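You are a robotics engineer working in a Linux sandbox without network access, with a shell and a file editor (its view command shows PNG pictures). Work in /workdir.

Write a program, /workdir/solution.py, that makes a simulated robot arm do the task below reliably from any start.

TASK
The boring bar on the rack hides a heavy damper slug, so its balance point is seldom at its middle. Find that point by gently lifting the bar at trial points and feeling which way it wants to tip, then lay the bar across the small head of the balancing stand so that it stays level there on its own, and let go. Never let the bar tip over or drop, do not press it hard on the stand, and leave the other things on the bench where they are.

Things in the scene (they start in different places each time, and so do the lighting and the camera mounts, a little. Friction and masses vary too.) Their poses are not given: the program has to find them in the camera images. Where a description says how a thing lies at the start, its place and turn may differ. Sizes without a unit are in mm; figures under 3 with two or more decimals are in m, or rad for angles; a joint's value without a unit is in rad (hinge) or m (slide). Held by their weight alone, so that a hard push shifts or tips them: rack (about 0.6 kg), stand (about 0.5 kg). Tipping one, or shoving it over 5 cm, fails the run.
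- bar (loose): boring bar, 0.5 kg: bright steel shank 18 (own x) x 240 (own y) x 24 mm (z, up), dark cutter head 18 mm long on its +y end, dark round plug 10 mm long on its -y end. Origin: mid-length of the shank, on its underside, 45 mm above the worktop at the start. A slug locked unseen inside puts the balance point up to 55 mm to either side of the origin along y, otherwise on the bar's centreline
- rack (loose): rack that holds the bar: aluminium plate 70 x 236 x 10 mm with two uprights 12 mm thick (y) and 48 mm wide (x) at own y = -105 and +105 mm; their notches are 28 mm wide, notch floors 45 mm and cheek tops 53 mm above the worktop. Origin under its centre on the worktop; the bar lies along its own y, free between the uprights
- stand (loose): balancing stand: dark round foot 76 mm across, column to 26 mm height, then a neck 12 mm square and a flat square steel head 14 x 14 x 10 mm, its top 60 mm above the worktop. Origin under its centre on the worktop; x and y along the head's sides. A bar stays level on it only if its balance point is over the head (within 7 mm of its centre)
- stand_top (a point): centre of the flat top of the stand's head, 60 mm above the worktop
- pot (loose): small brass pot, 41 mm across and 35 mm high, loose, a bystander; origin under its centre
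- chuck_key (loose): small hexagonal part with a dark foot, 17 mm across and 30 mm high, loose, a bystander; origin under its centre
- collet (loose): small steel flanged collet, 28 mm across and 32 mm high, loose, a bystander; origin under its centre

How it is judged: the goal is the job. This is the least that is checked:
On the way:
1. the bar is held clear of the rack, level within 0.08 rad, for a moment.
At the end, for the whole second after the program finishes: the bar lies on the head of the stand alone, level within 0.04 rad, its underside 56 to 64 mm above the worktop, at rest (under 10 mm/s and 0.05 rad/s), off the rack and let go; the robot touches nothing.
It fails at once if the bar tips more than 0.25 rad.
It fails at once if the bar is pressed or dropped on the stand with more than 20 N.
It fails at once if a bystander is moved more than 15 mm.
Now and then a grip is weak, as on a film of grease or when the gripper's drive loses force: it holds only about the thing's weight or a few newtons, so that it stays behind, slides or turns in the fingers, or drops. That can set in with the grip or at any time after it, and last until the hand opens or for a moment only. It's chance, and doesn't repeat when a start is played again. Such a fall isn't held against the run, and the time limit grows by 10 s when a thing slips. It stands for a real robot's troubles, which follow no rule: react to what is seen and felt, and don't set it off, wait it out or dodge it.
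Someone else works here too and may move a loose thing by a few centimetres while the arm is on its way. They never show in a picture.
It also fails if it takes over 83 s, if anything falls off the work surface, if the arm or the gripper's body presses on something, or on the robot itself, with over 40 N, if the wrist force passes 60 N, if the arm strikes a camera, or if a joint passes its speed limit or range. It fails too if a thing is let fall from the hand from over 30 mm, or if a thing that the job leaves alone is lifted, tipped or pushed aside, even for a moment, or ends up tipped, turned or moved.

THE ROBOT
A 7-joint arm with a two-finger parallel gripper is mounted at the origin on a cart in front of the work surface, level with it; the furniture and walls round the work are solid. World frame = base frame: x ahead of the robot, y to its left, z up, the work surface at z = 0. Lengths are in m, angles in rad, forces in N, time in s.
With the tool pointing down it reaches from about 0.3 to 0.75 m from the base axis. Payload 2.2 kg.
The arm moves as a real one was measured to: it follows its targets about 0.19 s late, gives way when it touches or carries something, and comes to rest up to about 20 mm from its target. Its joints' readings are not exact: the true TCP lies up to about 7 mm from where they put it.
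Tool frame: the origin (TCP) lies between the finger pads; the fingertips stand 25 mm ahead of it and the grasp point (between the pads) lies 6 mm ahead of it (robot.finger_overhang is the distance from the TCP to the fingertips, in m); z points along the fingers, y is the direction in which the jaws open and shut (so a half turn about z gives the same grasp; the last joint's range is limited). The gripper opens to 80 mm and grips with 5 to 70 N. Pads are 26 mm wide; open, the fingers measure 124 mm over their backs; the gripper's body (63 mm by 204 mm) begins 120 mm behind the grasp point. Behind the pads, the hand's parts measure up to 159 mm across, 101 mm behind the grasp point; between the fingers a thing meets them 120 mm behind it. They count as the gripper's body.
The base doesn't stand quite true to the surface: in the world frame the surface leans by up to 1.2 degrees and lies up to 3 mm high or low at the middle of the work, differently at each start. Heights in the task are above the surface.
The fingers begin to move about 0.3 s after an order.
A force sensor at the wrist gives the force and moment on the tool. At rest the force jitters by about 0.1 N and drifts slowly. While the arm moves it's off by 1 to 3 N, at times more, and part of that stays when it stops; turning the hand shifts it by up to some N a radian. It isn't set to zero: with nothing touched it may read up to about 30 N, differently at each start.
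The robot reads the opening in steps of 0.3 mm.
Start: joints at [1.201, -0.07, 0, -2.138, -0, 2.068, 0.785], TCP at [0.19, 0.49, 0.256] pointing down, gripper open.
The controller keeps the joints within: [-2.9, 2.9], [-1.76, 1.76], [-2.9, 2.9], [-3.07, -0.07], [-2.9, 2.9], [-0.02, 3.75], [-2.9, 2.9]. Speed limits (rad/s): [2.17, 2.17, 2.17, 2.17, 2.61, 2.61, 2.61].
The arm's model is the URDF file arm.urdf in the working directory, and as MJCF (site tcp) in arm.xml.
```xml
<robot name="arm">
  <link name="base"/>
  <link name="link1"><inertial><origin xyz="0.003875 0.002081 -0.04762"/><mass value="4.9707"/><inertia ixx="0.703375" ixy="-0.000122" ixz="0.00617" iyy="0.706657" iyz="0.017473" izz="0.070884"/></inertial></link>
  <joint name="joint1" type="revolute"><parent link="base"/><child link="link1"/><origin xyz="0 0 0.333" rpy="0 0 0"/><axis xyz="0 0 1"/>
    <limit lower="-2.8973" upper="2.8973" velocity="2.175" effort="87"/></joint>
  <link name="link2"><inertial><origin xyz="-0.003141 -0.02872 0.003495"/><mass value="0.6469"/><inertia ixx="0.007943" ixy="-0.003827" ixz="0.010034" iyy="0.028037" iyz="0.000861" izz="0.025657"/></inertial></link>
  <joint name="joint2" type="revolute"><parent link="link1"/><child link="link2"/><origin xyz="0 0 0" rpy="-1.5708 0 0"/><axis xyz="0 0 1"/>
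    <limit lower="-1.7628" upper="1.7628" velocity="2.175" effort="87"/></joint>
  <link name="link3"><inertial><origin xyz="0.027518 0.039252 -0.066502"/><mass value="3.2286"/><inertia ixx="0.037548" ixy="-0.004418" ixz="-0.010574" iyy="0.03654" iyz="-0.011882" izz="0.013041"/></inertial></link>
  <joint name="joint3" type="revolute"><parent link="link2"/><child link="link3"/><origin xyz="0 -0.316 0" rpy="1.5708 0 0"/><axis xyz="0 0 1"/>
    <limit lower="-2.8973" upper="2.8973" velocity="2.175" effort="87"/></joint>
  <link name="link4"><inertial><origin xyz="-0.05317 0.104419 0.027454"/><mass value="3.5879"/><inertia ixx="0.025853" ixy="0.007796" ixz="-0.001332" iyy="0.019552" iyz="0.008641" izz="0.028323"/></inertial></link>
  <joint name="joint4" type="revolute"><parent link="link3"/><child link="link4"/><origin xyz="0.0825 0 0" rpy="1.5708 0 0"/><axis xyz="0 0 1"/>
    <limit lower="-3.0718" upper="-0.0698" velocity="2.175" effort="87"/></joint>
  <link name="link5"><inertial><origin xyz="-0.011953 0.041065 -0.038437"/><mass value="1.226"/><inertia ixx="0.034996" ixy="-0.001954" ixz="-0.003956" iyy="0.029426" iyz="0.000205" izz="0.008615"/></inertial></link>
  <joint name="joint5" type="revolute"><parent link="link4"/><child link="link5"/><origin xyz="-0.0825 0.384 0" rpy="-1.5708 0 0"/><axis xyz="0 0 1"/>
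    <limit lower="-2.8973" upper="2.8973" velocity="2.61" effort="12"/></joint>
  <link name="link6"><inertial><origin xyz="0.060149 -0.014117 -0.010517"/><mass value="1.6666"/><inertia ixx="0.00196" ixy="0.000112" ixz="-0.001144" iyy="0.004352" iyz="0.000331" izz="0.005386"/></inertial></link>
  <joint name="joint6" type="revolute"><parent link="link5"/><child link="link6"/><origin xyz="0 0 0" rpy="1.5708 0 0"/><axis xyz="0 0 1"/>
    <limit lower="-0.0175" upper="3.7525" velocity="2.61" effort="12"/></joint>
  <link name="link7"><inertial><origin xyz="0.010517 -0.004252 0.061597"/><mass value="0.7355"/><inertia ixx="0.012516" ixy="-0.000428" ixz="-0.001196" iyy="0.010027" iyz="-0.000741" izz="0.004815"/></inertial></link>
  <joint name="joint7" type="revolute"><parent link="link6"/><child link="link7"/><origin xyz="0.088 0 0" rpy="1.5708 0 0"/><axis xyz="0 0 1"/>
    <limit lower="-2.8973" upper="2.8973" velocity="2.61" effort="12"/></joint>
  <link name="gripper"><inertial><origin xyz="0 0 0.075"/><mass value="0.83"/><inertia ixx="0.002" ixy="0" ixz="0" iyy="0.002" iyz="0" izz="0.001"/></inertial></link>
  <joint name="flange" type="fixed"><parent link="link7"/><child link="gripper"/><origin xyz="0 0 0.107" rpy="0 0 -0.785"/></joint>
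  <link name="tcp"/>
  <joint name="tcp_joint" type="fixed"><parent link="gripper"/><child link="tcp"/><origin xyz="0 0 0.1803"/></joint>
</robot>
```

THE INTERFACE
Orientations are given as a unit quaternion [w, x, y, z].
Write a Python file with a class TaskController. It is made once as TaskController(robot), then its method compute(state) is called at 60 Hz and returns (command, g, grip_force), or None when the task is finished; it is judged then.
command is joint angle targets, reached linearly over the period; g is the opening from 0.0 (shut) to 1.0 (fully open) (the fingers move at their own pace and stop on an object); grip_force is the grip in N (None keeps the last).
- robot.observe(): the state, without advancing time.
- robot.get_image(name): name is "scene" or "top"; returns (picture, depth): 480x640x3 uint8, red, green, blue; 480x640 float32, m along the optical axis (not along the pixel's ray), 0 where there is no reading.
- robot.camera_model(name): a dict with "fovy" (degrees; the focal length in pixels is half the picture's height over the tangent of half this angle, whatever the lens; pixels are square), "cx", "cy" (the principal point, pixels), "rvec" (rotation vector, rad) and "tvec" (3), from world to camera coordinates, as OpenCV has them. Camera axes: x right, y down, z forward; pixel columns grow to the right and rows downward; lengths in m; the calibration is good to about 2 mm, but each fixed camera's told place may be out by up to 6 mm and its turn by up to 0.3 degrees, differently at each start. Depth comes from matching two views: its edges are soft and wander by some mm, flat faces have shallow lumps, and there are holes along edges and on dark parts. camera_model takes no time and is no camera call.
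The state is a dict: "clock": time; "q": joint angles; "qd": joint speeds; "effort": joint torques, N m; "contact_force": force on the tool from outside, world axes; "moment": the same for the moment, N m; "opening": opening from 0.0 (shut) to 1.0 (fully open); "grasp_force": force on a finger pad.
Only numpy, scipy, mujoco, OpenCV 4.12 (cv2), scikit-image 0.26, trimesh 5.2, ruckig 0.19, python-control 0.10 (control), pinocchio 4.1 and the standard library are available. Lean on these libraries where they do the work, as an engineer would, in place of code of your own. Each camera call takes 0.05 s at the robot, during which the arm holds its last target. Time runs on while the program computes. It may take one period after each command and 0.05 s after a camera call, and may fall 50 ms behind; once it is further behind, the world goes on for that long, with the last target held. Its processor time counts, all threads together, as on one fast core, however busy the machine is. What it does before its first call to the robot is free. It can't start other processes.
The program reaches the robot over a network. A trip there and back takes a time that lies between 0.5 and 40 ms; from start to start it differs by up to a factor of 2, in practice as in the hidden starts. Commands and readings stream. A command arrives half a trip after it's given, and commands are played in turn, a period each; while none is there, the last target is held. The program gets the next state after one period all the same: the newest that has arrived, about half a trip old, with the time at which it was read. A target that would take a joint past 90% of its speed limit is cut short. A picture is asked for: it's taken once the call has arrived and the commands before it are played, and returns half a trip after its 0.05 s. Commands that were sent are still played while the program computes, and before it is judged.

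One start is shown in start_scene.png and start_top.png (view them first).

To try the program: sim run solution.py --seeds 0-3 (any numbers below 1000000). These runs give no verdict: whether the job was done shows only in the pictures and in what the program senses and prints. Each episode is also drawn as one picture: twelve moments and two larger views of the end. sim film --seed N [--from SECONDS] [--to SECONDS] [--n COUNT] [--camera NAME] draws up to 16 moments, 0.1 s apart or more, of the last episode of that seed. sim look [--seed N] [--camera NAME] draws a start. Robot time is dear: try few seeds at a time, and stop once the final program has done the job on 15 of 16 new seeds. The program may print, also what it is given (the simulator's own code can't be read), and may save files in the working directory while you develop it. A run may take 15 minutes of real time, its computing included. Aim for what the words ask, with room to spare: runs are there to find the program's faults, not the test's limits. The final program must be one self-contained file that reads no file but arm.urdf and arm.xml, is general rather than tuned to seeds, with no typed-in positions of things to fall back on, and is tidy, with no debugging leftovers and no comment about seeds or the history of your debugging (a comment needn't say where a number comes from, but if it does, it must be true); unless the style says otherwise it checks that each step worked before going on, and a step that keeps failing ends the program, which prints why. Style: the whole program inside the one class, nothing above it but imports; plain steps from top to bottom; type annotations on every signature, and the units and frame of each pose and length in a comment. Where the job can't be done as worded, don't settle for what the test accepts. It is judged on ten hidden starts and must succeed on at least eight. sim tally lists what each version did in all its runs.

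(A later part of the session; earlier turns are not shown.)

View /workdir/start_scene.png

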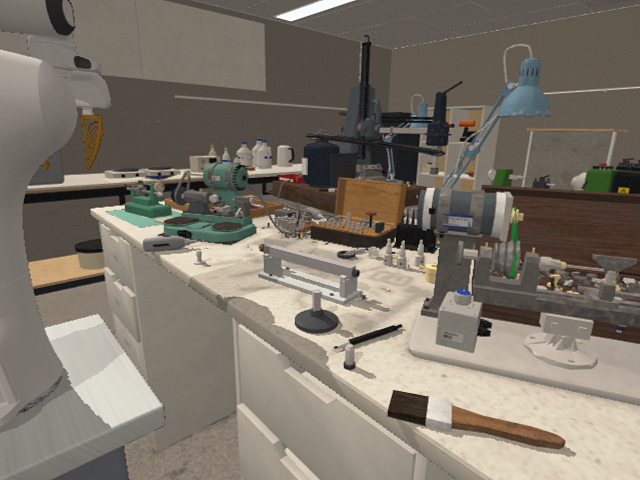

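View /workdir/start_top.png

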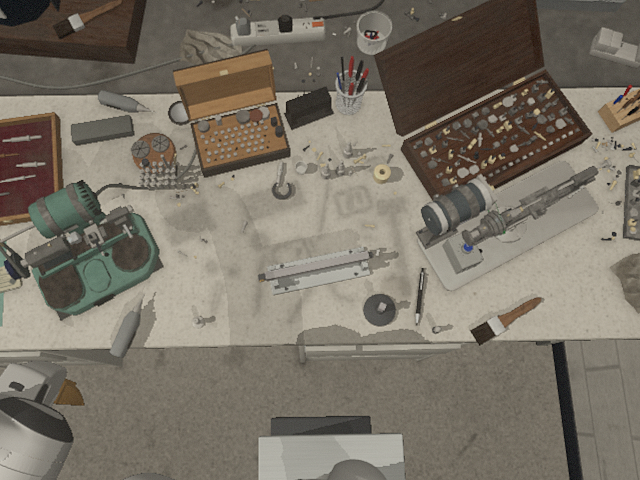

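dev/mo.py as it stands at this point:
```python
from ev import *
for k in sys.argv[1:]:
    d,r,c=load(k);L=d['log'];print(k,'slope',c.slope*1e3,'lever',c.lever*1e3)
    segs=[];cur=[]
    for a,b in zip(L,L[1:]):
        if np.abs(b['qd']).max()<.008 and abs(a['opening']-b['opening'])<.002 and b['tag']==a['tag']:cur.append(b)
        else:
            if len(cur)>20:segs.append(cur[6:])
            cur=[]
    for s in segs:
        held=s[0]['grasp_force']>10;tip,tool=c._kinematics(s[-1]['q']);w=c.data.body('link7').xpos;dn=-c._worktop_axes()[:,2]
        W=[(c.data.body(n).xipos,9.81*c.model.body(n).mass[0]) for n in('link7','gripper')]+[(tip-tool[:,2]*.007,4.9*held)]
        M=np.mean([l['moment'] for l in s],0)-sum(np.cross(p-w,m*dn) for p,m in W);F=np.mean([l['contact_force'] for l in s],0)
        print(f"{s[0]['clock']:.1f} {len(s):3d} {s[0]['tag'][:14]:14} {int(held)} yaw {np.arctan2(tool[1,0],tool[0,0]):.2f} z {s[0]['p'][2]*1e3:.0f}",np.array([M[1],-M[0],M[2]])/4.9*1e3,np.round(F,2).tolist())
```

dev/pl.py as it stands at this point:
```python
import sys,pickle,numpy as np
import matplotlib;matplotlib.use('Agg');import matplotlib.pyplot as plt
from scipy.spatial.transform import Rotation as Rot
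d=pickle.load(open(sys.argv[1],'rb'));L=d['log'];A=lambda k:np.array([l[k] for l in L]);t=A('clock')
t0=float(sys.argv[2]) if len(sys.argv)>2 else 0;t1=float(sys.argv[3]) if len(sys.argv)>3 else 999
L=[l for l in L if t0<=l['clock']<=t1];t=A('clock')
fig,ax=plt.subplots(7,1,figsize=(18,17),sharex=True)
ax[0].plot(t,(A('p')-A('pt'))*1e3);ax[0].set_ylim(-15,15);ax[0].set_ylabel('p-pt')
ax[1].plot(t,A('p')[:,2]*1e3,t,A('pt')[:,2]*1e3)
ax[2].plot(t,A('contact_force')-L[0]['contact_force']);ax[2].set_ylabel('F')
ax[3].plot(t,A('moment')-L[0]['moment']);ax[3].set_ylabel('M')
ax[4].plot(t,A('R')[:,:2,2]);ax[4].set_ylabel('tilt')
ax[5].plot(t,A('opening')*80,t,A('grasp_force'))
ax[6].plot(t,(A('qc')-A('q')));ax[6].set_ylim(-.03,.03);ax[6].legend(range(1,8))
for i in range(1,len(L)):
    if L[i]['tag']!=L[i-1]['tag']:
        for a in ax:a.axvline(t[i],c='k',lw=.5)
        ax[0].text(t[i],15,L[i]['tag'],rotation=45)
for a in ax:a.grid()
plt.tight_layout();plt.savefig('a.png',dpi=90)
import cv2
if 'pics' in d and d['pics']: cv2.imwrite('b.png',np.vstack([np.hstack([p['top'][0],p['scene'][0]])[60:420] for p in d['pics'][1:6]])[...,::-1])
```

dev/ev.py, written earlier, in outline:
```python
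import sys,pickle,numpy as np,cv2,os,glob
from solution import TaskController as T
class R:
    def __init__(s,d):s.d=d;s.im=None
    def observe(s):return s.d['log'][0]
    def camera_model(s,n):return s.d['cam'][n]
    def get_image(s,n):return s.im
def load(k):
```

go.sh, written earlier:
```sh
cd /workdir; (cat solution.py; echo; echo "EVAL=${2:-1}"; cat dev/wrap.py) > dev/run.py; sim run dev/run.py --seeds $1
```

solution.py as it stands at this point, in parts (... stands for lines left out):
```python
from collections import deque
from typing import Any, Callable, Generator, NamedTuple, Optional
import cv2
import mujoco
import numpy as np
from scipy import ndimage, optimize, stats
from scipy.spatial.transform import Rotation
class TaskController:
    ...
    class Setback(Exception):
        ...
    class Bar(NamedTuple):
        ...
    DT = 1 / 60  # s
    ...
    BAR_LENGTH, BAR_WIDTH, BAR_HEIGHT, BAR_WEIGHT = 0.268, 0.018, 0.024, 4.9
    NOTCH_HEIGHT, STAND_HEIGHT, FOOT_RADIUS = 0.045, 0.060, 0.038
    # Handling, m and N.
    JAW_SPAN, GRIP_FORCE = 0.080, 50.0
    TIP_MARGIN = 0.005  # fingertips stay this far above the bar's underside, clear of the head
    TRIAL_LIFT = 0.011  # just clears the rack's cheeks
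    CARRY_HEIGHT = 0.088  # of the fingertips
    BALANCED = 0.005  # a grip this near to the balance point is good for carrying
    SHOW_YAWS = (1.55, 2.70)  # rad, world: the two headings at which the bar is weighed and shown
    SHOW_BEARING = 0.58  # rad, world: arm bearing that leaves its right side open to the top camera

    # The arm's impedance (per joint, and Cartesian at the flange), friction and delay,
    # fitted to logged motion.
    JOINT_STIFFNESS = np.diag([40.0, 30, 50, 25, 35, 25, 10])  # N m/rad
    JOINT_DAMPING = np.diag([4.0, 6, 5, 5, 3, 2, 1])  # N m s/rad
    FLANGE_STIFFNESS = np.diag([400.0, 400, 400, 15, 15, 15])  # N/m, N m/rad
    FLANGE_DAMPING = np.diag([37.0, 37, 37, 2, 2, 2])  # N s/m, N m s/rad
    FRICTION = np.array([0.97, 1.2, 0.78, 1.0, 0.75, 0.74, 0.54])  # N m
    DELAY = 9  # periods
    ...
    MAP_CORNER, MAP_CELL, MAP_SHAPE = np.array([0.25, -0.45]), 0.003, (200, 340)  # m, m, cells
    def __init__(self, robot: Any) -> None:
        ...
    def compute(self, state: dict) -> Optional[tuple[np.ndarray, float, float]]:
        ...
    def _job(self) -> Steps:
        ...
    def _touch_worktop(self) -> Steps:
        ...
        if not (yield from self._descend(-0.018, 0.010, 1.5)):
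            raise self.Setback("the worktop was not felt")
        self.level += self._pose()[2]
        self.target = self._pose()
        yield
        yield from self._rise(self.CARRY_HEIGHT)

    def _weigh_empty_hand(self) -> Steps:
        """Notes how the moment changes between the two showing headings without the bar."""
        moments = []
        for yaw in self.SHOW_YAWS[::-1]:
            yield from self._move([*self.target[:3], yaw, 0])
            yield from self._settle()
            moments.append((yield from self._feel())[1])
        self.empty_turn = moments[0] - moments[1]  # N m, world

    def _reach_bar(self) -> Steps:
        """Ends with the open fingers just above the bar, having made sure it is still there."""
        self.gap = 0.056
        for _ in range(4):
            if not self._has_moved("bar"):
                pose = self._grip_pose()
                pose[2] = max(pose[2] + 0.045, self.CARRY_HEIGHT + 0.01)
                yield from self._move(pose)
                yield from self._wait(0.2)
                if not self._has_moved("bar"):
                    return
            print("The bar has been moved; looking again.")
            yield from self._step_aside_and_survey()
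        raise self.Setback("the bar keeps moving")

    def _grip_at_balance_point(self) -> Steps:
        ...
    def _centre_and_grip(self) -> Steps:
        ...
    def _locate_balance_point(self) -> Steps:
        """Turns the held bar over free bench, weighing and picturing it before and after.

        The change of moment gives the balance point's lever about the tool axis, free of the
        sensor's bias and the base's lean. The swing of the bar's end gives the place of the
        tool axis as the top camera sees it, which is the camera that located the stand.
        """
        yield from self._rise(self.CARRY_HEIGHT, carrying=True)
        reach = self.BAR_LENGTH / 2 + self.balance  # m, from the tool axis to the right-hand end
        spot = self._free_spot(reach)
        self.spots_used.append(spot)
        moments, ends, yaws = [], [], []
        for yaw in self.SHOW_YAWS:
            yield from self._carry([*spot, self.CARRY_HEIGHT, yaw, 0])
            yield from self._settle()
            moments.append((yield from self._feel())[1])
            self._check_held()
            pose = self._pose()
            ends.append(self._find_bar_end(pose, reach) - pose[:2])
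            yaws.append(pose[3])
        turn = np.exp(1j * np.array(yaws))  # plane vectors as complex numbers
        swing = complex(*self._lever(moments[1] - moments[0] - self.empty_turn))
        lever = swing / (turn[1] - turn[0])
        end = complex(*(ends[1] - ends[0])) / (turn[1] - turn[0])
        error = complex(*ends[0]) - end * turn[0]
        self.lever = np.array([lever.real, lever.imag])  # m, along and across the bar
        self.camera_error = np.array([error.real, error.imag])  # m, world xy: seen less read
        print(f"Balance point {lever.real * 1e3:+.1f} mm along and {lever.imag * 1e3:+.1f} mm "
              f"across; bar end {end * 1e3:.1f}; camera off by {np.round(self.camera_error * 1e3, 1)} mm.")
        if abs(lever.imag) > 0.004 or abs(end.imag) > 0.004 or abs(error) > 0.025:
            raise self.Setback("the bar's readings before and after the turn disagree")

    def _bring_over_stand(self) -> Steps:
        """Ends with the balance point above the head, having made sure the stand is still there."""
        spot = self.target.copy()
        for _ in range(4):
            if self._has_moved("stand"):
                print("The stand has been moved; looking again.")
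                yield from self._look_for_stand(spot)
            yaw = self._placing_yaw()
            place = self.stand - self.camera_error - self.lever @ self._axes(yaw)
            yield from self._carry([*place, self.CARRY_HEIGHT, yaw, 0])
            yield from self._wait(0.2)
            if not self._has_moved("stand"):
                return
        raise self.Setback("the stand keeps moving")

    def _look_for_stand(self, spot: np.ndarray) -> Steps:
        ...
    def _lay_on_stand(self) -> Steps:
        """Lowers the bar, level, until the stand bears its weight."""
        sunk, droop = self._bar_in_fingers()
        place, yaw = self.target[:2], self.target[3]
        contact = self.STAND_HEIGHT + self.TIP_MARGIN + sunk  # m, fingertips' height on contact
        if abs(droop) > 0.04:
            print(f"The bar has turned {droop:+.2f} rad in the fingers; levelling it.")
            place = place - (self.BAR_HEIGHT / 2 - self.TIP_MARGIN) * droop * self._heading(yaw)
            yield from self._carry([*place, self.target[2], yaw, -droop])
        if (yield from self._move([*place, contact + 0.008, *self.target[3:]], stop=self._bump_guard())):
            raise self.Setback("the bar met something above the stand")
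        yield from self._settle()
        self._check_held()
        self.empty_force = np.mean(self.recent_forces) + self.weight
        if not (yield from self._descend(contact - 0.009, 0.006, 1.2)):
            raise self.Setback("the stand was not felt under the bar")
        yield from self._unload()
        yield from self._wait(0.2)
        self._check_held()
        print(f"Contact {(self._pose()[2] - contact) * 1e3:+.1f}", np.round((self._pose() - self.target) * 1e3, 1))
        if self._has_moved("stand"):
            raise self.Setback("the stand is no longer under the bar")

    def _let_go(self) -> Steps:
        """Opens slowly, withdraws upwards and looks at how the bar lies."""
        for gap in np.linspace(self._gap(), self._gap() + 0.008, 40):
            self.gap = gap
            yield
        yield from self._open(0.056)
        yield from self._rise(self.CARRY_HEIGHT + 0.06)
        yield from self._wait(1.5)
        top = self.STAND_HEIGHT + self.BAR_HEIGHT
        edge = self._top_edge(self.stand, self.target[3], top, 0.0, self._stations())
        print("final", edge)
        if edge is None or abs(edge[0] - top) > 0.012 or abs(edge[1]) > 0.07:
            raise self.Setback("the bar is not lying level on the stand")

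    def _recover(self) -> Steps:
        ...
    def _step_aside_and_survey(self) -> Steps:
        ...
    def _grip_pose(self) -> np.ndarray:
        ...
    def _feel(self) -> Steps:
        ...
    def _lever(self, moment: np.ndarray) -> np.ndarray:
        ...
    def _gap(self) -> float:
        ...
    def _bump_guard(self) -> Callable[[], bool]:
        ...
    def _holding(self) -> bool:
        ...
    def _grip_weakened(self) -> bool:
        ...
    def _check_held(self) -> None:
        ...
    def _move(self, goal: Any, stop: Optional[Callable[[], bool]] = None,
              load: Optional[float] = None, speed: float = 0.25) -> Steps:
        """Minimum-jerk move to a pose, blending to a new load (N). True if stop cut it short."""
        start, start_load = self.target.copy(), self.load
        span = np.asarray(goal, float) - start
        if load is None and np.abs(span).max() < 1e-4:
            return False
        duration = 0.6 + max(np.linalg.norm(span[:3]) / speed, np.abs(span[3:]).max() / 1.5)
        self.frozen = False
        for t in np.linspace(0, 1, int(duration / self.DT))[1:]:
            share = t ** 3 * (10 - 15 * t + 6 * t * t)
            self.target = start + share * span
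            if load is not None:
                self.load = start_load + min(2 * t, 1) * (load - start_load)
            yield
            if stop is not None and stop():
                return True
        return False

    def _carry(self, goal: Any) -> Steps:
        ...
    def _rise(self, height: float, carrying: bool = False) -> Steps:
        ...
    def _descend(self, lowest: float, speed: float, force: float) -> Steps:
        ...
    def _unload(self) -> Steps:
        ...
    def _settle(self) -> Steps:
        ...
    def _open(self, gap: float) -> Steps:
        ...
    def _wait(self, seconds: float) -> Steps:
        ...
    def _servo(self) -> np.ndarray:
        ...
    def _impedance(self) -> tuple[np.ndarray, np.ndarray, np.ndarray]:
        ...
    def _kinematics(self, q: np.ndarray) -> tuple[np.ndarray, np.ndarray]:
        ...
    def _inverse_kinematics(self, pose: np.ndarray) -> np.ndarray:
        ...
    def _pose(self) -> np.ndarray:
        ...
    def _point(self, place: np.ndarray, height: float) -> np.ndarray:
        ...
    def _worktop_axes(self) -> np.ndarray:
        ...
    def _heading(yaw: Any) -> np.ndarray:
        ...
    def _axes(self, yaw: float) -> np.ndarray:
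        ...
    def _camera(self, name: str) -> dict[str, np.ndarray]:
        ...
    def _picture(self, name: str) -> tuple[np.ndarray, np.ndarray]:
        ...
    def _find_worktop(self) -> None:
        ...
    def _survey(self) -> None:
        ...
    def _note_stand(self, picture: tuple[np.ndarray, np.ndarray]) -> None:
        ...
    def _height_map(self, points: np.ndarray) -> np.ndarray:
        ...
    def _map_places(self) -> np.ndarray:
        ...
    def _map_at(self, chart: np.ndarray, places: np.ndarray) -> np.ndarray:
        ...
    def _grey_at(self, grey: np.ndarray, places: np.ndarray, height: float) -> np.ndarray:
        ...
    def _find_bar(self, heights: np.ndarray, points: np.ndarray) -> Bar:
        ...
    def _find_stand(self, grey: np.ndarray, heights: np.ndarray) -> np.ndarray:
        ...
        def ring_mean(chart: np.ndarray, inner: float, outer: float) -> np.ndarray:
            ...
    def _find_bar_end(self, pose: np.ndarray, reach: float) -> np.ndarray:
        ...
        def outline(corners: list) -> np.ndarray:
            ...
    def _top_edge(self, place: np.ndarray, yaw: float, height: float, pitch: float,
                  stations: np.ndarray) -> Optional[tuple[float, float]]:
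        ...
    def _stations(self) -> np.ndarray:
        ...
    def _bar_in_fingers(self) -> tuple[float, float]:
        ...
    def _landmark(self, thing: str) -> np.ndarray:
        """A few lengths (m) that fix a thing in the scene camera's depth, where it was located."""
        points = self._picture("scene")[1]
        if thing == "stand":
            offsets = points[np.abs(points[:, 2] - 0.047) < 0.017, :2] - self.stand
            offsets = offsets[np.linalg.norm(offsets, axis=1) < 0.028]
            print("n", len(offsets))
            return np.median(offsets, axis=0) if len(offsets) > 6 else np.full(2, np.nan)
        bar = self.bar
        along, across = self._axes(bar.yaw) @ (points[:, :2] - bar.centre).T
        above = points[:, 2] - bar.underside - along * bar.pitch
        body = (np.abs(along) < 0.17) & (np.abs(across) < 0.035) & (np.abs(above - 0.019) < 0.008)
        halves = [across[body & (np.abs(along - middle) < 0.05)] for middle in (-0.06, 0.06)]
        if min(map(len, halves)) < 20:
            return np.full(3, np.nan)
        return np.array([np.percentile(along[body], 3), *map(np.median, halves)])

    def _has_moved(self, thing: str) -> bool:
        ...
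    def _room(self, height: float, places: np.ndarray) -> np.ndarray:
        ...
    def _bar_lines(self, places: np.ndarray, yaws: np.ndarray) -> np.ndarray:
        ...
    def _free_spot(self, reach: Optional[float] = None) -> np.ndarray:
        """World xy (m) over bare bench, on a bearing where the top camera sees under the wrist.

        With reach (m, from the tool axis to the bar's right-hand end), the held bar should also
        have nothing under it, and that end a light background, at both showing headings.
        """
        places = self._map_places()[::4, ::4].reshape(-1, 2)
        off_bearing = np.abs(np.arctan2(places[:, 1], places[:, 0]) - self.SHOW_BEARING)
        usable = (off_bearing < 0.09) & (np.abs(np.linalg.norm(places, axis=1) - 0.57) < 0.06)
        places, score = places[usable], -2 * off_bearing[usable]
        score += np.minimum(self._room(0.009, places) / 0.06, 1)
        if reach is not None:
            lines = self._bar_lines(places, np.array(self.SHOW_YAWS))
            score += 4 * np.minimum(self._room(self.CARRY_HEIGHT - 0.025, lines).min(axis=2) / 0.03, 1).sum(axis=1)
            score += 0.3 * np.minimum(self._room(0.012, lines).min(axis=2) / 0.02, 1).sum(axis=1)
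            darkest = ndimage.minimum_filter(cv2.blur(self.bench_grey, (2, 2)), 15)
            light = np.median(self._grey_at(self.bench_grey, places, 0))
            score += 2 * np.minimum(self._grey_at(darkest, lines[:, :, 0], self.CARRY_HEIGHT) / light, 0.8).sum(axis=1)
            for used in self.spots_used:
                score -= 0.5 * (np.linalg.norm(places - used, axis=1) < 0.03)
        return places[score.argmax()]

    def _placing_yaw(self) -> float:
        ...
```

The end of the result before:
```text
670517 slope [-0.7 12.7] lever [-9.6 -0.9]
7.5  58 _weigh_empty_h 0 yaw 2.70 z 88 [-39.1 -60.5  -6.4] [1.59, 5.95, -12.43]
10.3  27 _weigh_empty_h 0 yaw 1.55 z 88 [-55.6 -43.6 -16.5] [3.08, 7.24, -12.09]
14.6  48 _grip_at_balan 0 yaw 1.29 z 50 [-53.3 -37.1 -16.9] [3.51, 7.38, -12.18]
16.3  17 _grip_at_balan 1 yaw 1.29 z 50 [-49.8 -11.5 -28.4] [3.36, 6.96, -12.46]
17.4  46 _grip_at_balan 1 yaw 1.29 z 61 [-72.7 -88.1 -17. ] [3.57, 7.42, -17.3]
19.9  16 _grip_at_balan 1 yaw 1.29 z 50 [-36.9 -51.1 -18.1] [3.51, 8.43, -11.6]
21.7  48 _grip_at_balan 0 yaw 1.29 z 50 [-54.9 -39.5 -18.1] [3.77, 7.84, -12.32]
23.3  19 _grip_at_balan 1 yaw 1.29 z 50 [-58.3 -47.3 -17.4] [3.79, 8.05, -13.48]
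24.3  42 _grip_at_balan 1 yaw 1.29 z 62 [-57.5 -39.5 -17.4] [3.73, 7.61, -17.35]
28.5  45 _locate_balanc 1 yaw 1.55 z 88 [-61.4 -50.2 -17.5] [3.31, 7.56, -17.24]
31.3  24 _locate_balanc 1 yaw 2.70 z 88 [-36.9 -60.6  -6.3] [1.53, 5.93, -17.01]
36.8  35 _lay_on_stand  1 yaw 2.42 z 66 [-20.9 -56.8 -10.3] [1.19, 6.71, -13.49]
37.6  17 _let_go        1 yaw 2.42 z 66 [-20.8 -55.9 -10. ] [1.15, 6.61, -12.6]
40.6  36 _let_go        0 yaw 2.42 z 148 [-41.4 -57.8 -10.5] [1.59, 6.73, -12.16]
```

```bash
cd /workdir; cat > dev/x2.py <<'E'

_B2=TaskController
class TaskController(_B2):
    def seq(self):
        for x,y,yaw in[(.46,.28,1.55),(.46,.28,2.7),(.46,.28,1.55),(.46,.28,2.7),(.46,.28,1.55),(.5,.05,1.55),(.5,.05,2.7),(.5,.05,-.44),(.5,.05,1.55)]:
            yield from self._move([x,y,.12,yaw,0],speed=.2);yield from self._settle();yield from self._feel();self.frozen=False
    def _job(self):
        self._find_worktop();self.target=self.aside=self._pose();self._survey()
        yield from self._touch_worktop();yield from self._rise(.12)
        yield from self.seq()
        yield from self._reach_bar();yield from self._grip_at_balance_point();yield from self._rise(.09);yield from self._move([.5,.1,.12,1.55,0])
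        yield from self.seq();self.lever=np.zeros(2)
E
(cat solution.py; echo EVAL=0; cat dev/wrap.py dev/x2.py) > dev/run.py; cp dev/r_670517.pkl dev/r_first.pkl; sim run dev/run.py --seeds 0; cd dev; python mo.py 670517; python pl.py r_670517.pkl
```

```text
seed 0: ran (73.07 s, 0.28 s of it while the program computed)
  peaks (forces smoothed over 0.04 s; joint_speed as a share of its limit): {'wrist_N': 5.73, 'joint_speed': 0.8}
  printed:
    n 32
    bar [1.3 0.1 2. ]
    bar [-0.8  0.4  2. ]
    Trial lift at +0 mm: 5.1 N, balance point -49.9 mm from there.
    Trial lift at -50 mm: 4.9 N, balance point -0.7 mm from there.
    log 670517
seed 0 drawn, picture: /workdir/pics/film_12_0.png
1 run
670517 slope [-0.7 12.7] lever [0. 0.]
9.5  38 seq            0 yaw 1.55 z 120 [-55.2 -44.2 -17. ] [3.04, 7.34, -12.15]
12.0  39 seq            0 yaw 2.70 z 120 [-38.2 -61.   -6.6] [1.46, 6.01, -12.41]
14.5  39 seq            0 yaw 1.55 z 120 [-54.9 -45.7 -16.9] [2.96, 7.55, -12.18]
17.0  39 seq            0 yaw 2.70 z 120 [-36.4 -59.3  -6.7] [1.27, 5.92, -12.14]
19.4  38 seq            0 yaw 1.55 z 120 [-56.1 -46.4 -17.4] [3.11, 7.61, -12.34]
22.2  36 seq            0 yaw 1.55 z 120 [-53.9 -44.7 -17.1] [3.09, 7.68, -12.22]
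24.7  39 seq            0 yaw 2.70 z 120 [-35.3 -58.6  -6.7] [1.34, 6.01, -12.36]
28.4  40 seq            0 yaw -0.44 z 120 [-30.6 -14.9  -2.6] [5.35, 4.97, -12.28]
31.4  27 seq            0 yaw 1.55 z 120 [-54.2 -43.5 -17.2] [3.16, 7.56, -12.0]
34.6  48 _grip_at_balan 0 yaw 1.29 z 50 [-54.4 -37.9 -17.6] [3.77, 7.47, -11.95]
36.4  18 _grip_at_balan 1 yaw 1.29 z 50 [-48.6 -21.1 -31.6] [3.57, 7.26, -12.51]
37.4  51 _grip_at_balan 1 yaw 1.29 z 61 [-73.5 -87.  -17.1] [3.78, 7.23, -17.04]
39.9  15 _grip_at_balan 1 yaw 1.29 z 50 [-14.5 -27.5 -19. ] [3.1, 8.24, -11.0]
41.7  48 _grip_at_balan 0 yaw 1.29 z 50 [-54.8 -39.3 -17.9] [3.76, 7.76, -12.37]
43.3  19 _grip_at_balan 1 yaw 1.29 z 50 [-54.6 -43.5 -15.8] [3.59, 8.0, -13.39]
44.3  42 _grip_at_balan 1 yaw 1.29 z 62 [-56.2 -39.8 -17.1] [3.54, 7.45, -17.28]
49.1  39 seq            1 yaw 1.55 z 120 [-59.9 -52.1 -17.8] [3.11, 7.73, -16.99]
51.6  39 seq            1 yaw 2.70 z 120 [-35.6 -61.5  -6.5] [1.42, 6.06, -17.24]
54.1  36 seq            1 yaw 1.55 z 120 [-59.1 -49.2 -16.8] [2.99, 7.42, -17.04]
56.5  37 seq            1 yaw 2.70 z 120 [-34.8 -60.8  -6.2] [1.35, 5.93, -17.27]
59.0  38 seq            1 yaw 1.55 z 120 [-59.6 -52.6 -17.7] [3.04, 7.81, -17.18]
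61.7  36 seq            1 yaw 1.55 z 120 [-56.9 -48.9 -17.6] [3.06, 7.87, -17.29]
64.1  38 seq            1 yaw 2.70 z 120 [-31.8 -57.2  -6.5] [1.32, 6.01, -17.05]
67.8  63 seq            1 yaw -0.44 z 120 [-41.6  -8.5  -3.1] [5.55, 4.94, -17.01]
71.2  22 seq            1 yaw 1.55 z 120 [-56.4 -46.9 -17.2] [3.08, 7.62, -16.95]
```

```bash
cd /workdir/dev; python - <<'E'
import pickle,numpy as np
from scipy.ndimage import uniform_filter1d as u
for f in('e_461932.pkl','r_670517.pkl','r_first.pkl'):
    L=pickle.load(open(f,'rb'))['log'];A=lambda k:np.array([l[k] for l in L]);F,M,qd=A('contact_force'),A('moment'),A('qd')
    from scipy.ndimage import maximum_filter1d as mf
    w=(mf(np.abs(qd).max(1),30)<.006)&(mf(np.abs(np.gradient(A('opening'))),30)==0)&(mf(np.abs(np.gradient(F[:,2])),30)<.3)
    for n in(1,4):
        f_,m_=u(F,n,axis=0)-u(F,24,axis=0),u(M,n,axis=0)-u(M,24,axis=0);C=np.linalg.lstsq(f_[w],m_[w],rcond=None)[0];print(f,n,w.sum(),C.T.round(3).tolist(),(m_[w]-f_[w]@C).std(0).round(4))
E
```

```text
e_461932.pkl 1 928 [[-0.003, 0.001, 0.003], [-0.004, 0.002, 0.017], [-0.002, -0.002, 0.001]] [0.0042 0.0059 0.0041]
e_461932.pkl 4 928 [[-0.005, 0.002, 0.01], [-0.01, 0.009, 0.033], [-0.001, -0.003, 0.003]] [0.002  0.0036 0.0019]
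r_670517.pkl 1 312 [[-0.003, 0.003, -0.004], [-0.004, 0.002, 0.004], [-0.001, 0.003, -0.002]] [0.0043 0.0045 0.004 ]
r_670517.pkl 4 312 [[-0.003, -0.0, -0.004], [-0.005, -0.001, 0.004], [-0.004, 0.001, -0.003]] [0.0018 0.0022 0.0019]
r_first.pkl 1 219 [[0.005, -0.003, 0.003], [-0.003, -0.003, 0.002], [0.002, 0.002, 0.004]] [0.0042 0.0046 0.0037]
r_first.pkl 4 219 [[0.007, -0.001, 0.007], [0.003, -0.003, 0.003], [0.001, -0.002, 0.004]] [0.0021 0.002  0.0016]
```

```bash
cd /workdir/dev; cat > n.py <<'E'
from ev import *
from scipy.ndimage import uniform_filter1d as u
import matplotlib;matplotlib.use('Agg');import matplotlib.pyplot as plt
d,r,c=load('670517')
fig,ax=plt.subplots(4,1,figsize=(20,14))
for i,(f,t0,t1) in enumerate((('dev/r_670517.pkl',7,33),('dev/e_461932.pkl',0,37))):
    L=[l for l in pickle.load(open(f,'rb'))['log'] if t0<l['clock']<t1];A=lambda k:np.array([l[k] for l in L]);F,M,qd,t=A('contact_force'),A('moment'),A('qd'),A('clock')
    for j,l in enumerate(L):
        tip,tool=c._kinematics(l['q']);w=c.data.body('link7').xpos;dn=-c._worktop_axes()[:,2]
        W=[(c.data.body(n).xipos,9.81*c.model.body(n).mass[0]) for n in('link7','gripper')]+[(tip-tool[:,2]*.007,4.7*(l['grasp_force']>5))]
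        M[j]-=sum(np.cross(p-w,m*dn) for p,m in W)
    for k,(a,b) in enumerate(((F[:,0],-M[:,1]),(F[:,1],M[:,0]))):
        x=ax[2*i+k];x.plot(t,u(a-np.median(a),10),label='F');x.plot(t,u(b-np.median(b),10)/.042,label='M/.042');x.plot(t,np.abs(qd).max(1),'k',lw=.5);x.grid();x.legend();x.set_ylim(-2.5,2.5)
plt.tight_layout();plt.savefig('dev/a.png',dpi=90)
E
python n.py
```

View /workdir/dev/a.png

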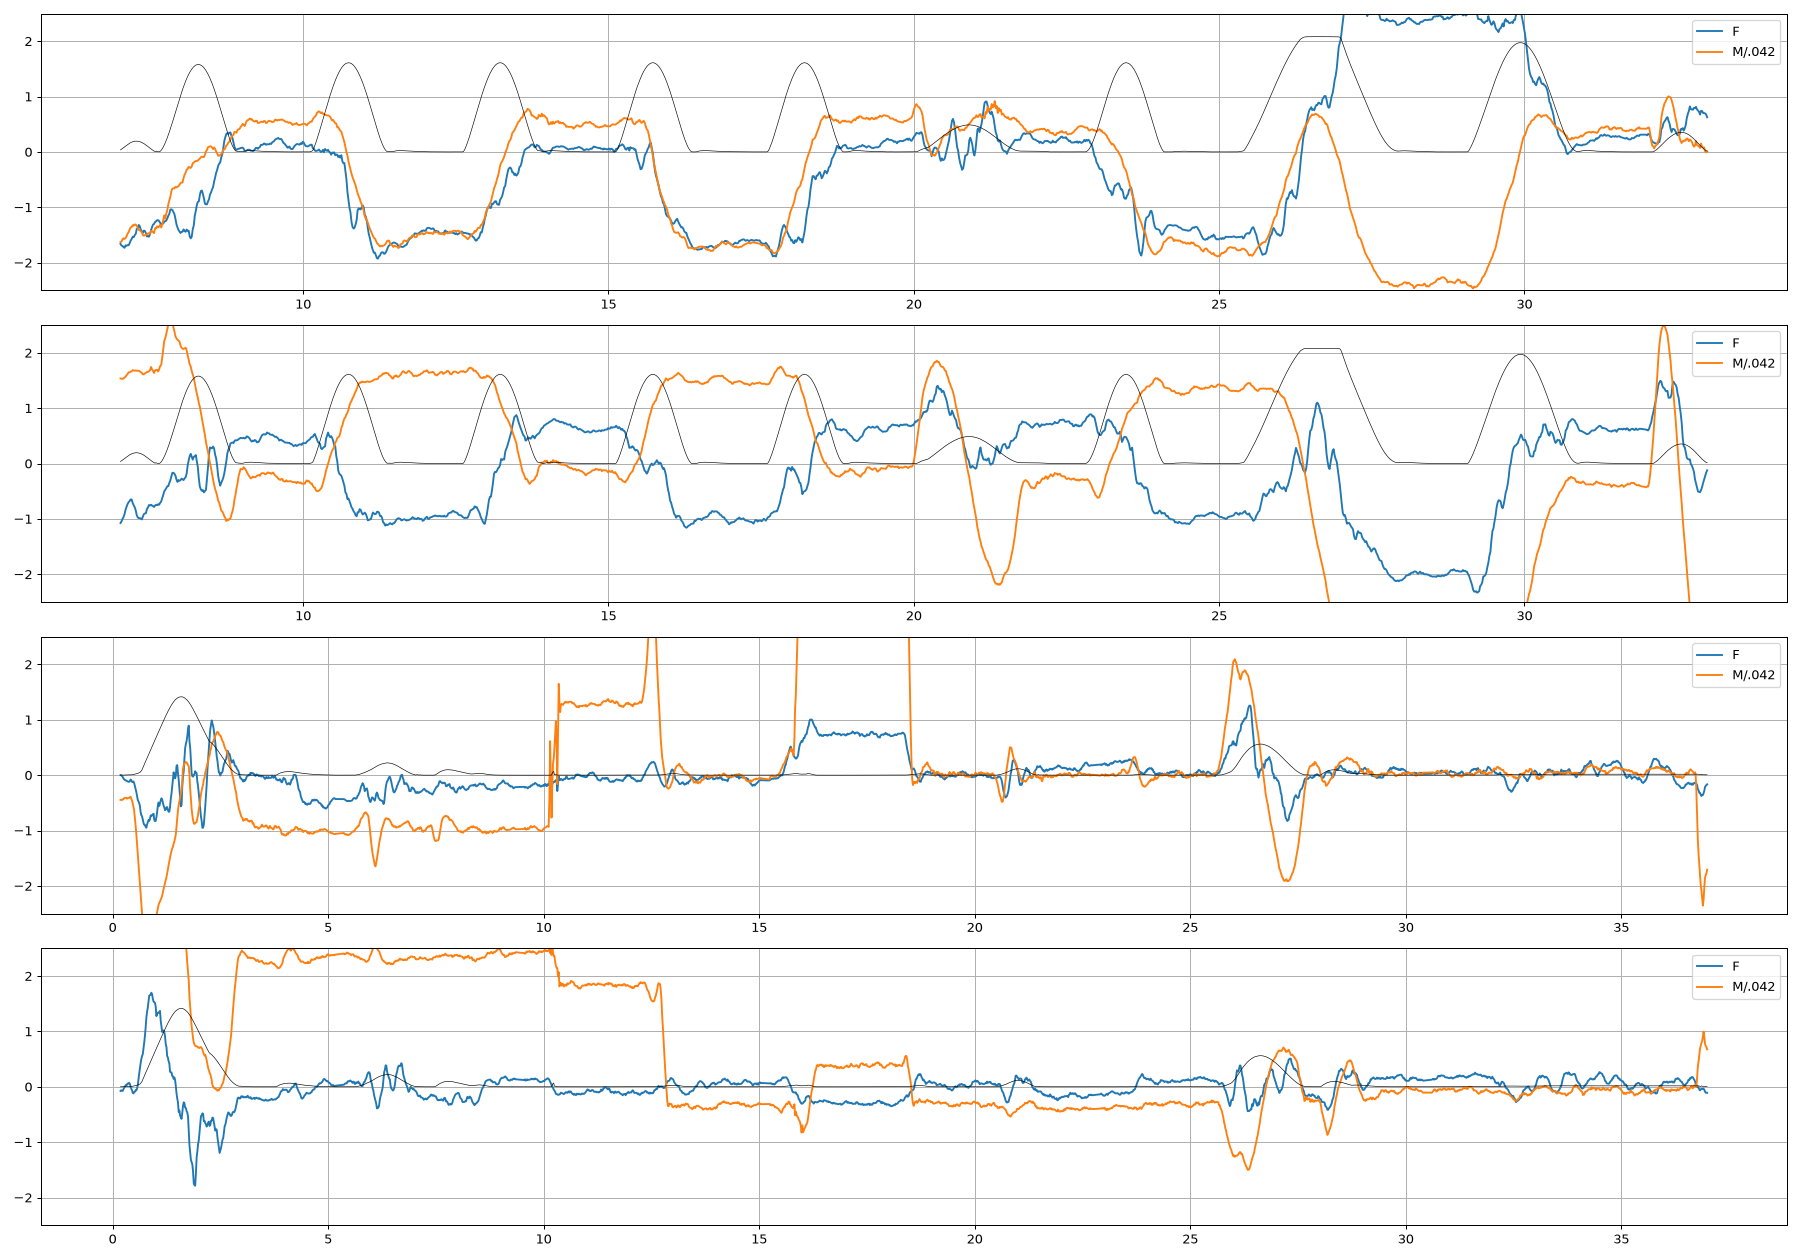

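```bash
cd /workdir; cat > dev/x3.py <<'E'

_B2=TaskController
class TaskController(_B2):
    def _job(self):
        self._find_worktop();self.target=self.aside=self._pose();self.lever=np.zeros(2)
        for yaw in[1.55,2.7]*5:
            yield from self._move([.46,.28,.12,yaw,0],speed=.2);yield from self._settle();yield from self._feel();self.frozen=False
E
(cat solution.py; echo EVAL=0; cat dev/wrap.py dev/x3.py) > dev/run.py; sim run dev/run.py --seeds 1-3 | grep -v drawn; cd dev; python mo.py 830183 681776 461932
```

```text
seed 1: ran (27.13 s)
  peaks (forces smoothed over 0.04 s; joint_speed as a share of its limit): {'wrist_N': 0.62, 'joint_speed': 0.62}
  printed:
    log 830183
seed 2: ran (27.09 s)
  peaks (forces smoothed over 0.04 s; joint_speed as a share of its limit): {'wrist_N': 0.75, 'joint_speed': 0.62}
  printed:
    log 681776
seed 3: ran (27.01 s)
  peaks (forces smoothed over 0.04 s; joint_speed as a share of its limit): {'wrist_N': 0.96, 'joint_speed': 0.62}; upsets: ['stand was moved 25 mm at 2.2 s']
  printed:
    log 461932
3 run
830183 slope [-9.3  1.6] lever [0. 0.]
3.0  26 _feel          0 yaw 1.55 z 120 [-11.8  10.5 -10.8] [1.3, -6.36, -3.22]
5.5  26 _feel          0 yaw 2.70 z 120 [-22.6   5.2   9.4] [1.54, -4.97, -2.81]
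8.0  26 _feel          0 yaw 1.55 z 120 [-12.8  10.2 -11.8] [1.49, -6.7, -2.91]
10.4  24 _feel          0 yaw 2.70 z 120 [-23.    5.9   9.5] [1.52, -5.15, -3.04]
12.9  26 _feel          0 yaw 1.55 z 120 [-12.3   9.4 -11.2] [1.39, -6.45, -2.84]
15.4  26 _feel          0 yaw 2.70 z 120 [-23.5   6.1   9.5] [1.57, -5.23, -3.16]
17.9  26 _feel          0 yaw 1.55 z 120 [-12.1  10.6 -11.1] [1.49, -6.25, -3.02]
20.4  26 _feel          0 yaw 2.70 z 120 [-23.5   6.5  10.1] [1.33, -5.16, -3.25]
22.9  26 _feel          0 yaw 1.55 z 120 [-12.3  10.  -11.5] [1.51, -6.46, -2.93]
25.4  26 _feel          0 yaw 2.70 z 120 [-23.4   5.6   8.7] [1.7, -4.95, -2.99]
681776 slope [ 9.1 16.9] lever [0. 0.]
3.0  26 _feel          0 yaw 1.55 z 120 [ 26.6 -10.2  -7.9] [-0.14, -2.6, -10.67]
5.4  25 _feel          0 yaw 2.70 z 120 [10.3 23.  -2.4] [-0.42, -2.1, -10.42]
7.9  26 _feel          0 yaw 1.55 z 120 [25.6 -9.6 -7.9] [-0.49, -2.48, -10.54]
10.4  26 _feel          0 yaw 2.70 z 120 [10.4 23.5 -2.2] [-0.41, -2.1, -10.63]
12.9  26 _feel          0 yaw 1.55 z 120 [ 26.2 -10.   -8.8] [-0.22, -2.73, -10.63]
15.4  26 _feel          0 yaw 2.70 z 120 [10.2 23.9 -2. ] [-0.48, -1.91, -10.5]
17.9  26 _feel          0 yaw 1.55 z 120 [27.  -9.9 -8.2] [-0.3, -2.57, -10.74]
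20.4  26 _feel          0 yaw 2.70 z 120 [10.4 23.5 -1.7] [-0.65, -2.14, -10.77]
22.8  26 _feel          0 yaw 1.55 z 120 [25.5 -9.8 -8.1] [-0.28, -2.54, -10.43]
25.3  26 _feel          0 yaw 2.70 z 120 [10.4 22.5 -2.9] [-0.41, -2.3, -10.52]
461932 slope [24.4  2.3] lever [0. 0.]
3.0  26 _feel          0 yaw 1.55 z 120 [-8.5 -6.9 -5.2] [3.26, -0.1, 0.18]
5.4  26 _feel          0 yaw 2.70 z 120 [-7.4 -6.9 -3. ] [2.82, 0.1, 0.09]
7.9  26 _feel          0 yaw 1.55 z 120 [-8.4 -6.7 -5.1] [3.45, -0.09, 0.11]
10.4  26 _feel          0 yaw 2.70 z 120 [-6.7 -6.5 -2.7] [2.74, -0.09, 0.22]
12.8  26 _feel          0 yaw 1.55 z 120 [-7.9 -6.4 -5.1] [3.22, 0.06, -0.01]
15.3  26 _feel          0 yaw 2.70 z 120 [-6.3 -6.6 -2.6] [2.55, -0.01, 0.01]
17.8  25 _feel          0 yaw 1.55 z 120 [-8.6 -7.5 -5.9] [3.49, 0.18, 0.33]
20.2  26 _feel          0 yaw 2.70 z 120 [-6.9 -6.6 -2.8] [2.79, -0.03, 0.18]
22.8  26 _feel          0 yaw 1.55 z 120 [-8.4 -7.3 -5.3] [3.39, 0.12, 0.14]
25.2  26 _feel          0 yaw 2.70 z 120 [-7.4 -6.8 -3.4] [2.97, 0.14, 0.16]
```

```bash
cd /workdir/dev; (python mo.py 830183 681776 461932; python mo.py 670517 | grep -E "slope|seq") > m.txt; python - <<'E'
import re,numpy as np
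G={};k=None
for l in open('m.txt'):
    if 'slope' in l:k=l.split()[0];continue
    w=l.split();t=float(w[0]);a,b=re.findall(r'\[(.*?)\]',l);M=list(map(float,a.split()));F=list(map(float,b.split(',')))
    if k=='670517' and (21<t<45 or t>60):continue
    G.setdefault(k,{}).setdefault((w[3],w[5]),[]).append(M+F)
for k,g in G.items():
    X=np.vstack([(np.array(v)-np.mean(v,0))*(len(v)/(len(v)-1))**.5 for v in g.values()])
    print(k,X.std(0).round(2),[round(float(np.std(X[:,:2]+X[:,3:5]*L/4.9*1e3)),2) for L in(0,.01,.02,.03,.042)])
E
```

```text
830183 [0.38 0.49 0.44 0.11 0.15 0.16] [0.44, 0.47, 0.63, 0.85, 1.14]
681776 [0.46 0.41 0.41 0.12 0.12 0.13] [0.44, 0.61, 0.82, 1.04, 1.31]
461932 [0.38 0.34 0.33 0.14 0.11 0.1 ] [0.36, 0.24, 0.33, 0.54, 0.83]
670517 [0.74 1.31 0.35 0.08 0.15 0.12] [1.07, 0.84, 0.61, 0.41, 0.27]
```

```bash
cd /workdir; python - <<'E'
exec(open('dev/ed.py').read())
between('    def _weigh_empty_hand','    def _reach_bar','''    def _weigh_empty_hand(self) -> Steps:
        """Notes how the moment changes between the two showing headings without the bar.

        Each move leaves a small error in the reading; if the repeats scatter, the turn with
        the bar will be made twice as well.
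        """
        moments = []
        for yaw in self.SHOW_YAWS[::-1] * 2:
            yield from self._move([*self.target[:3], yaw, 0])
            yield from self._settle()
            moments.append((yield from self._feel())[1][:2])
        first, second = np.reshape(moments, (2, 2, 2))[:, ::-1]
        self.empty_moments = (first + second) / 2  # N m, world xy, at each heading
        self.turns = 2 if np.sqrt(np.mean((first - second) ** 2)) > 0.0045 else 1
        print("scatter", np.sqrt(np.mean((first - second) ** 2)))

''')
between('        moments, ends, yaws = [], [], []','    def _bring_over_stand','''        readings = []  # world xy vectors as complex numbers, so that a product turns them
        for side in (0, 1) * self.turns:
            yield from self._carry([*spot, self.CARRY_HEIGHT, self.SHOW_YAWS[side], 0])
            yield from self._settle()
            moment = (yield from self._feel())[1][:2] - self.empty_moments[side]
            self._check_held()
            pose = self._pose()
            readings.append([np.exp(1j * pose[3]), complex(*self._lever(moment)),
                             complex(*(self._find_bar_end(pose, reach) - pose[:2]))])
        headings, readings = np.array(readings)[:, 0], np.array(readings)[:, 1:]
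        terms = np.c_[headings, np.ones_like(headings)]  # a part turning with the hand, a part fixed
        (lever, end), (lean, error) = np.linalg.lstsq(terms, readings, rcond=None)[0]
        self.lever = np.array([lever.real, lever.imag])  # m, along and across the bar
        self.camera_error = np.array([error.real, error.imag])  # m, world xy: seen less read
        print(f"Balance point {lever.real * 1e3:+.1f} mm along and {lever.imag * 1e3:+.1f} mm "
              f"across; lean {lean * 1e3:.1f} bar end {end * 1e3:.1f} reach {reach:.3f}; camera off by {np.round(self.camera_error * 1e3, 1)} mm.")
        if abs(lever.imag) > 0.005 or abs(end.imag) > 0.004 or abs(error) > 0.025:
            raise self.Setback("the bar's readings before and after the turn disagree")

''')
rep("    SHOW_BEARING = 0.58  # rad, world: arm bearing that leaves its right side open to the top camera\n","")
between('        """World xy (m) over bare bench','        score += np.minimum(self._room(0.009','''        """World xy (m) over bare bench, where the top camera looks in under the wrist's right side.

        With reach (m, from the tool axis to the bar's right-hand end), the held bar should also
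        have nothing under it, and that end a light background, at both showing headings.
        """
        places = self._map_places()[::4, ::4].reshape(-1, 2)
        distance, camera = np.linalg.norm(places, axis=1), self.cameras["top"]["place"]
        view = places @ [-camera[1], camera[0]] / distance  # m, camera right of the arm's plane
        view -= 0.085 if reach is None else np.interp(reach, [0.07, 0.12], [0.108, 0.075])
        usable = (view > 0) & (view < 0.03) & (np.abs(distance - 0.57) < 0.06)
        places, score = places[usable], -8 * view[usable]
''')
rep("abs(droop) > 0.04","abs(droop) > 0.06")
rep('''        self._check_held()
        self.empty_force = np.mean''','''        self._check_held()
        if self._has_moved("stand"):
            raise self.Setback("the stand is no longer under the bar")
        self.empty_force = np.mean''')
rep('''        if self._has_moved("stand"):
            raise self.Setback("the stand is no longer under the bar")

    def _let_go''','''
    def _let_go''')
rep("np.abs(points[:, 2] - 0.047) < 0.017","np.abs(points[:, 2] - 0.043) < 0.015")
rep("np.abs(span[3:]).max() / 1.5","np.abs(span[3:]).max() / 1.35")
save()
E
bash dev/go.sh 1-4 | grep -v drawn
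```

```text
seed 1: ran (55.13 s, 0.25 s of it while the program computed)
  peaks (forces smoothed over 0.04 s; joint_speed as a share of its limit): {'wrist_N': 5.43, 'joint_speed': 0.86}
  printed:
    n 55
    scatter 0.0028697718436514206
    bar [-4.7  0.4 -0.8]
    bar [-2.2  0.7  0.4]
    Trial lift at +0 mm: 4.5 N, balance point +25.6 mm from there.
    Trial lift at +26 mm: the grip gave way.
    Trial lift at +26 mm: 4.7 N, balance point -0.3 mm from there.
    Balance point -4.9 mm along and +0.3 mm across; lean -1.7+2.3j bar end -155.6+0.8j reach 0.160; camera off by [-7.6  6.1] mm.
    n 54
    stand [0.2 0.3]
    n 64
    stand [-1.2  0.9]
    edge [0.0021 0.0061]
    n 48
    stand [ 0.4 -0.6]
    Contact -2.5 [ 0.3  0.4  1.  -0.7 -0.8]
    final (np.float64(0.07867409182309122), np.float64(-0.009154233449062642))
    Done: the bar lies level on the stand.
    finished at 50.9
    log 830183
seed 2: ran (50.14 s, 0.32 s of it while the program computed)
  peaks (forces smoothed over 0.04 s; joint_speed as a share of its limit): {'wrist_N': 5.51, 'joint_speed': 0.81}; upsets: ['stand was moved 19 mm at 3.3 s']
  printed:
    n 26
    scatter 0.0029630479292897553
    bar [-1.9 -0.6  1.8]
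    bar [-1.2 -0.6  0.9]
    Trial lift at +0 mm: 5.0 N, balance point +17.3 mm from there.
    Trial lift at +17 mm: 4.8 N, balance point +2.1 mm from there.
    Balance point -2.3 mm along and -0.5 mm across; lean -3.3+2.2j bar end -141.3+0.2j reach 0.151; camera off by [0.7 1.5] mm.
    n 45
    stand [ 21.7 -12.2]
    The stand has been moved; looking again.
    n 26
    n 27
    stand [-0.4  2.1]
    edge [ 0.0048 -0.0196]
    n 30
    stand [-0.2  1.1]
    Contact -4.6 [ 0.2 -0.   0.8 -0.2 -0.7]
    final (np.float64(0.08021790680538937), np.float64(0.009493058356164638))
    Done: the bar lies level on the stand.
    finished at 45.6667
    log 681776
seed 3: ran (50.7 s, 0.26 s of it while the program computed)
  peaks (forces smoothed over 0.04 s; joint_speed as a share of its limit): {'wrist_N': 5.61, 'joint_speed': 0.85}; upsets: ['stand was moved 25 mm at 3.4 s']
  printed:
    n 69
    scatter 0.0029057375342966415
    bar [ 0.2 -0.5 -0.9]
    bar [0.2 0.8 0. ]
    Trial lift at +0 mm: 5.0 N, balance point +12.0 mm from there.
    Trial lift at +12 mm: 4.9 N, balance point +0.5 mm from there.
    Balance point -2.6 mm along and +0.4 mm across; lean -3.3+0.6j bar end -131.9-0.5j reach 0.146; camera off by [-5.6 -4. ] mm.
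    n 19
    stand [-11.8  18.1]
    The stand has been moved; looking again.
    n 60
    n 62
    stand [-0.5 -1.5]
    edge [-0.0002 -0.0076]
    n 66
    stand [-0.1 -0.2]
    Contact -0.5 [ 0.5  0.   1.  -0.3 -1.2]
    final (np.float64(0.08301333231896964), np.float64(0.020561011321352553))
    Done: the bar lies level on the stand.
    finished at 46.425
    log 461932
seed 4: ran (50.83 s, 0.23 s of it while the program computed)
  peaks (forces smoothed over 0.04 s; joint_speed as a share of its limit): {'wrist_N': 5.75, 'joint_speed': 0.79}
  printed:
    n 53
    scatter 0.0032731425617194936
    bar [ 0.3  0.1 -1.2]
    bar [ 0.4 -0.9 -0.8]
    Trial lift at +0 mm: 5.2 N, balance point +23.3 mm from there.
    Trial lift at +23 mm: 5.2 N, balance point +1.6 mm from there.
    Balance point -0.7 mm along and -2.2 mm across; lean -2.9+1.2j bar end -148.4+1.2j reach 0.157; camera off by [-9.9 -0.7] mm.
    n 70
    stand [0.5 1.4]
    n 61
    stand [-1.7  2.6]
    edge [0.0036 0.001 ]
    n 63
    stand [1.4 1.6]
    Contact -2.4 [ 0.3  0.2  2.1 -0.  -0.4]
    final (np.float64(0.08307827359748084), np.float64(0.007865810152893527))
    Done: the bar lies level on the stand.
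    finished at 46.1333
    log 810153
4 run
```

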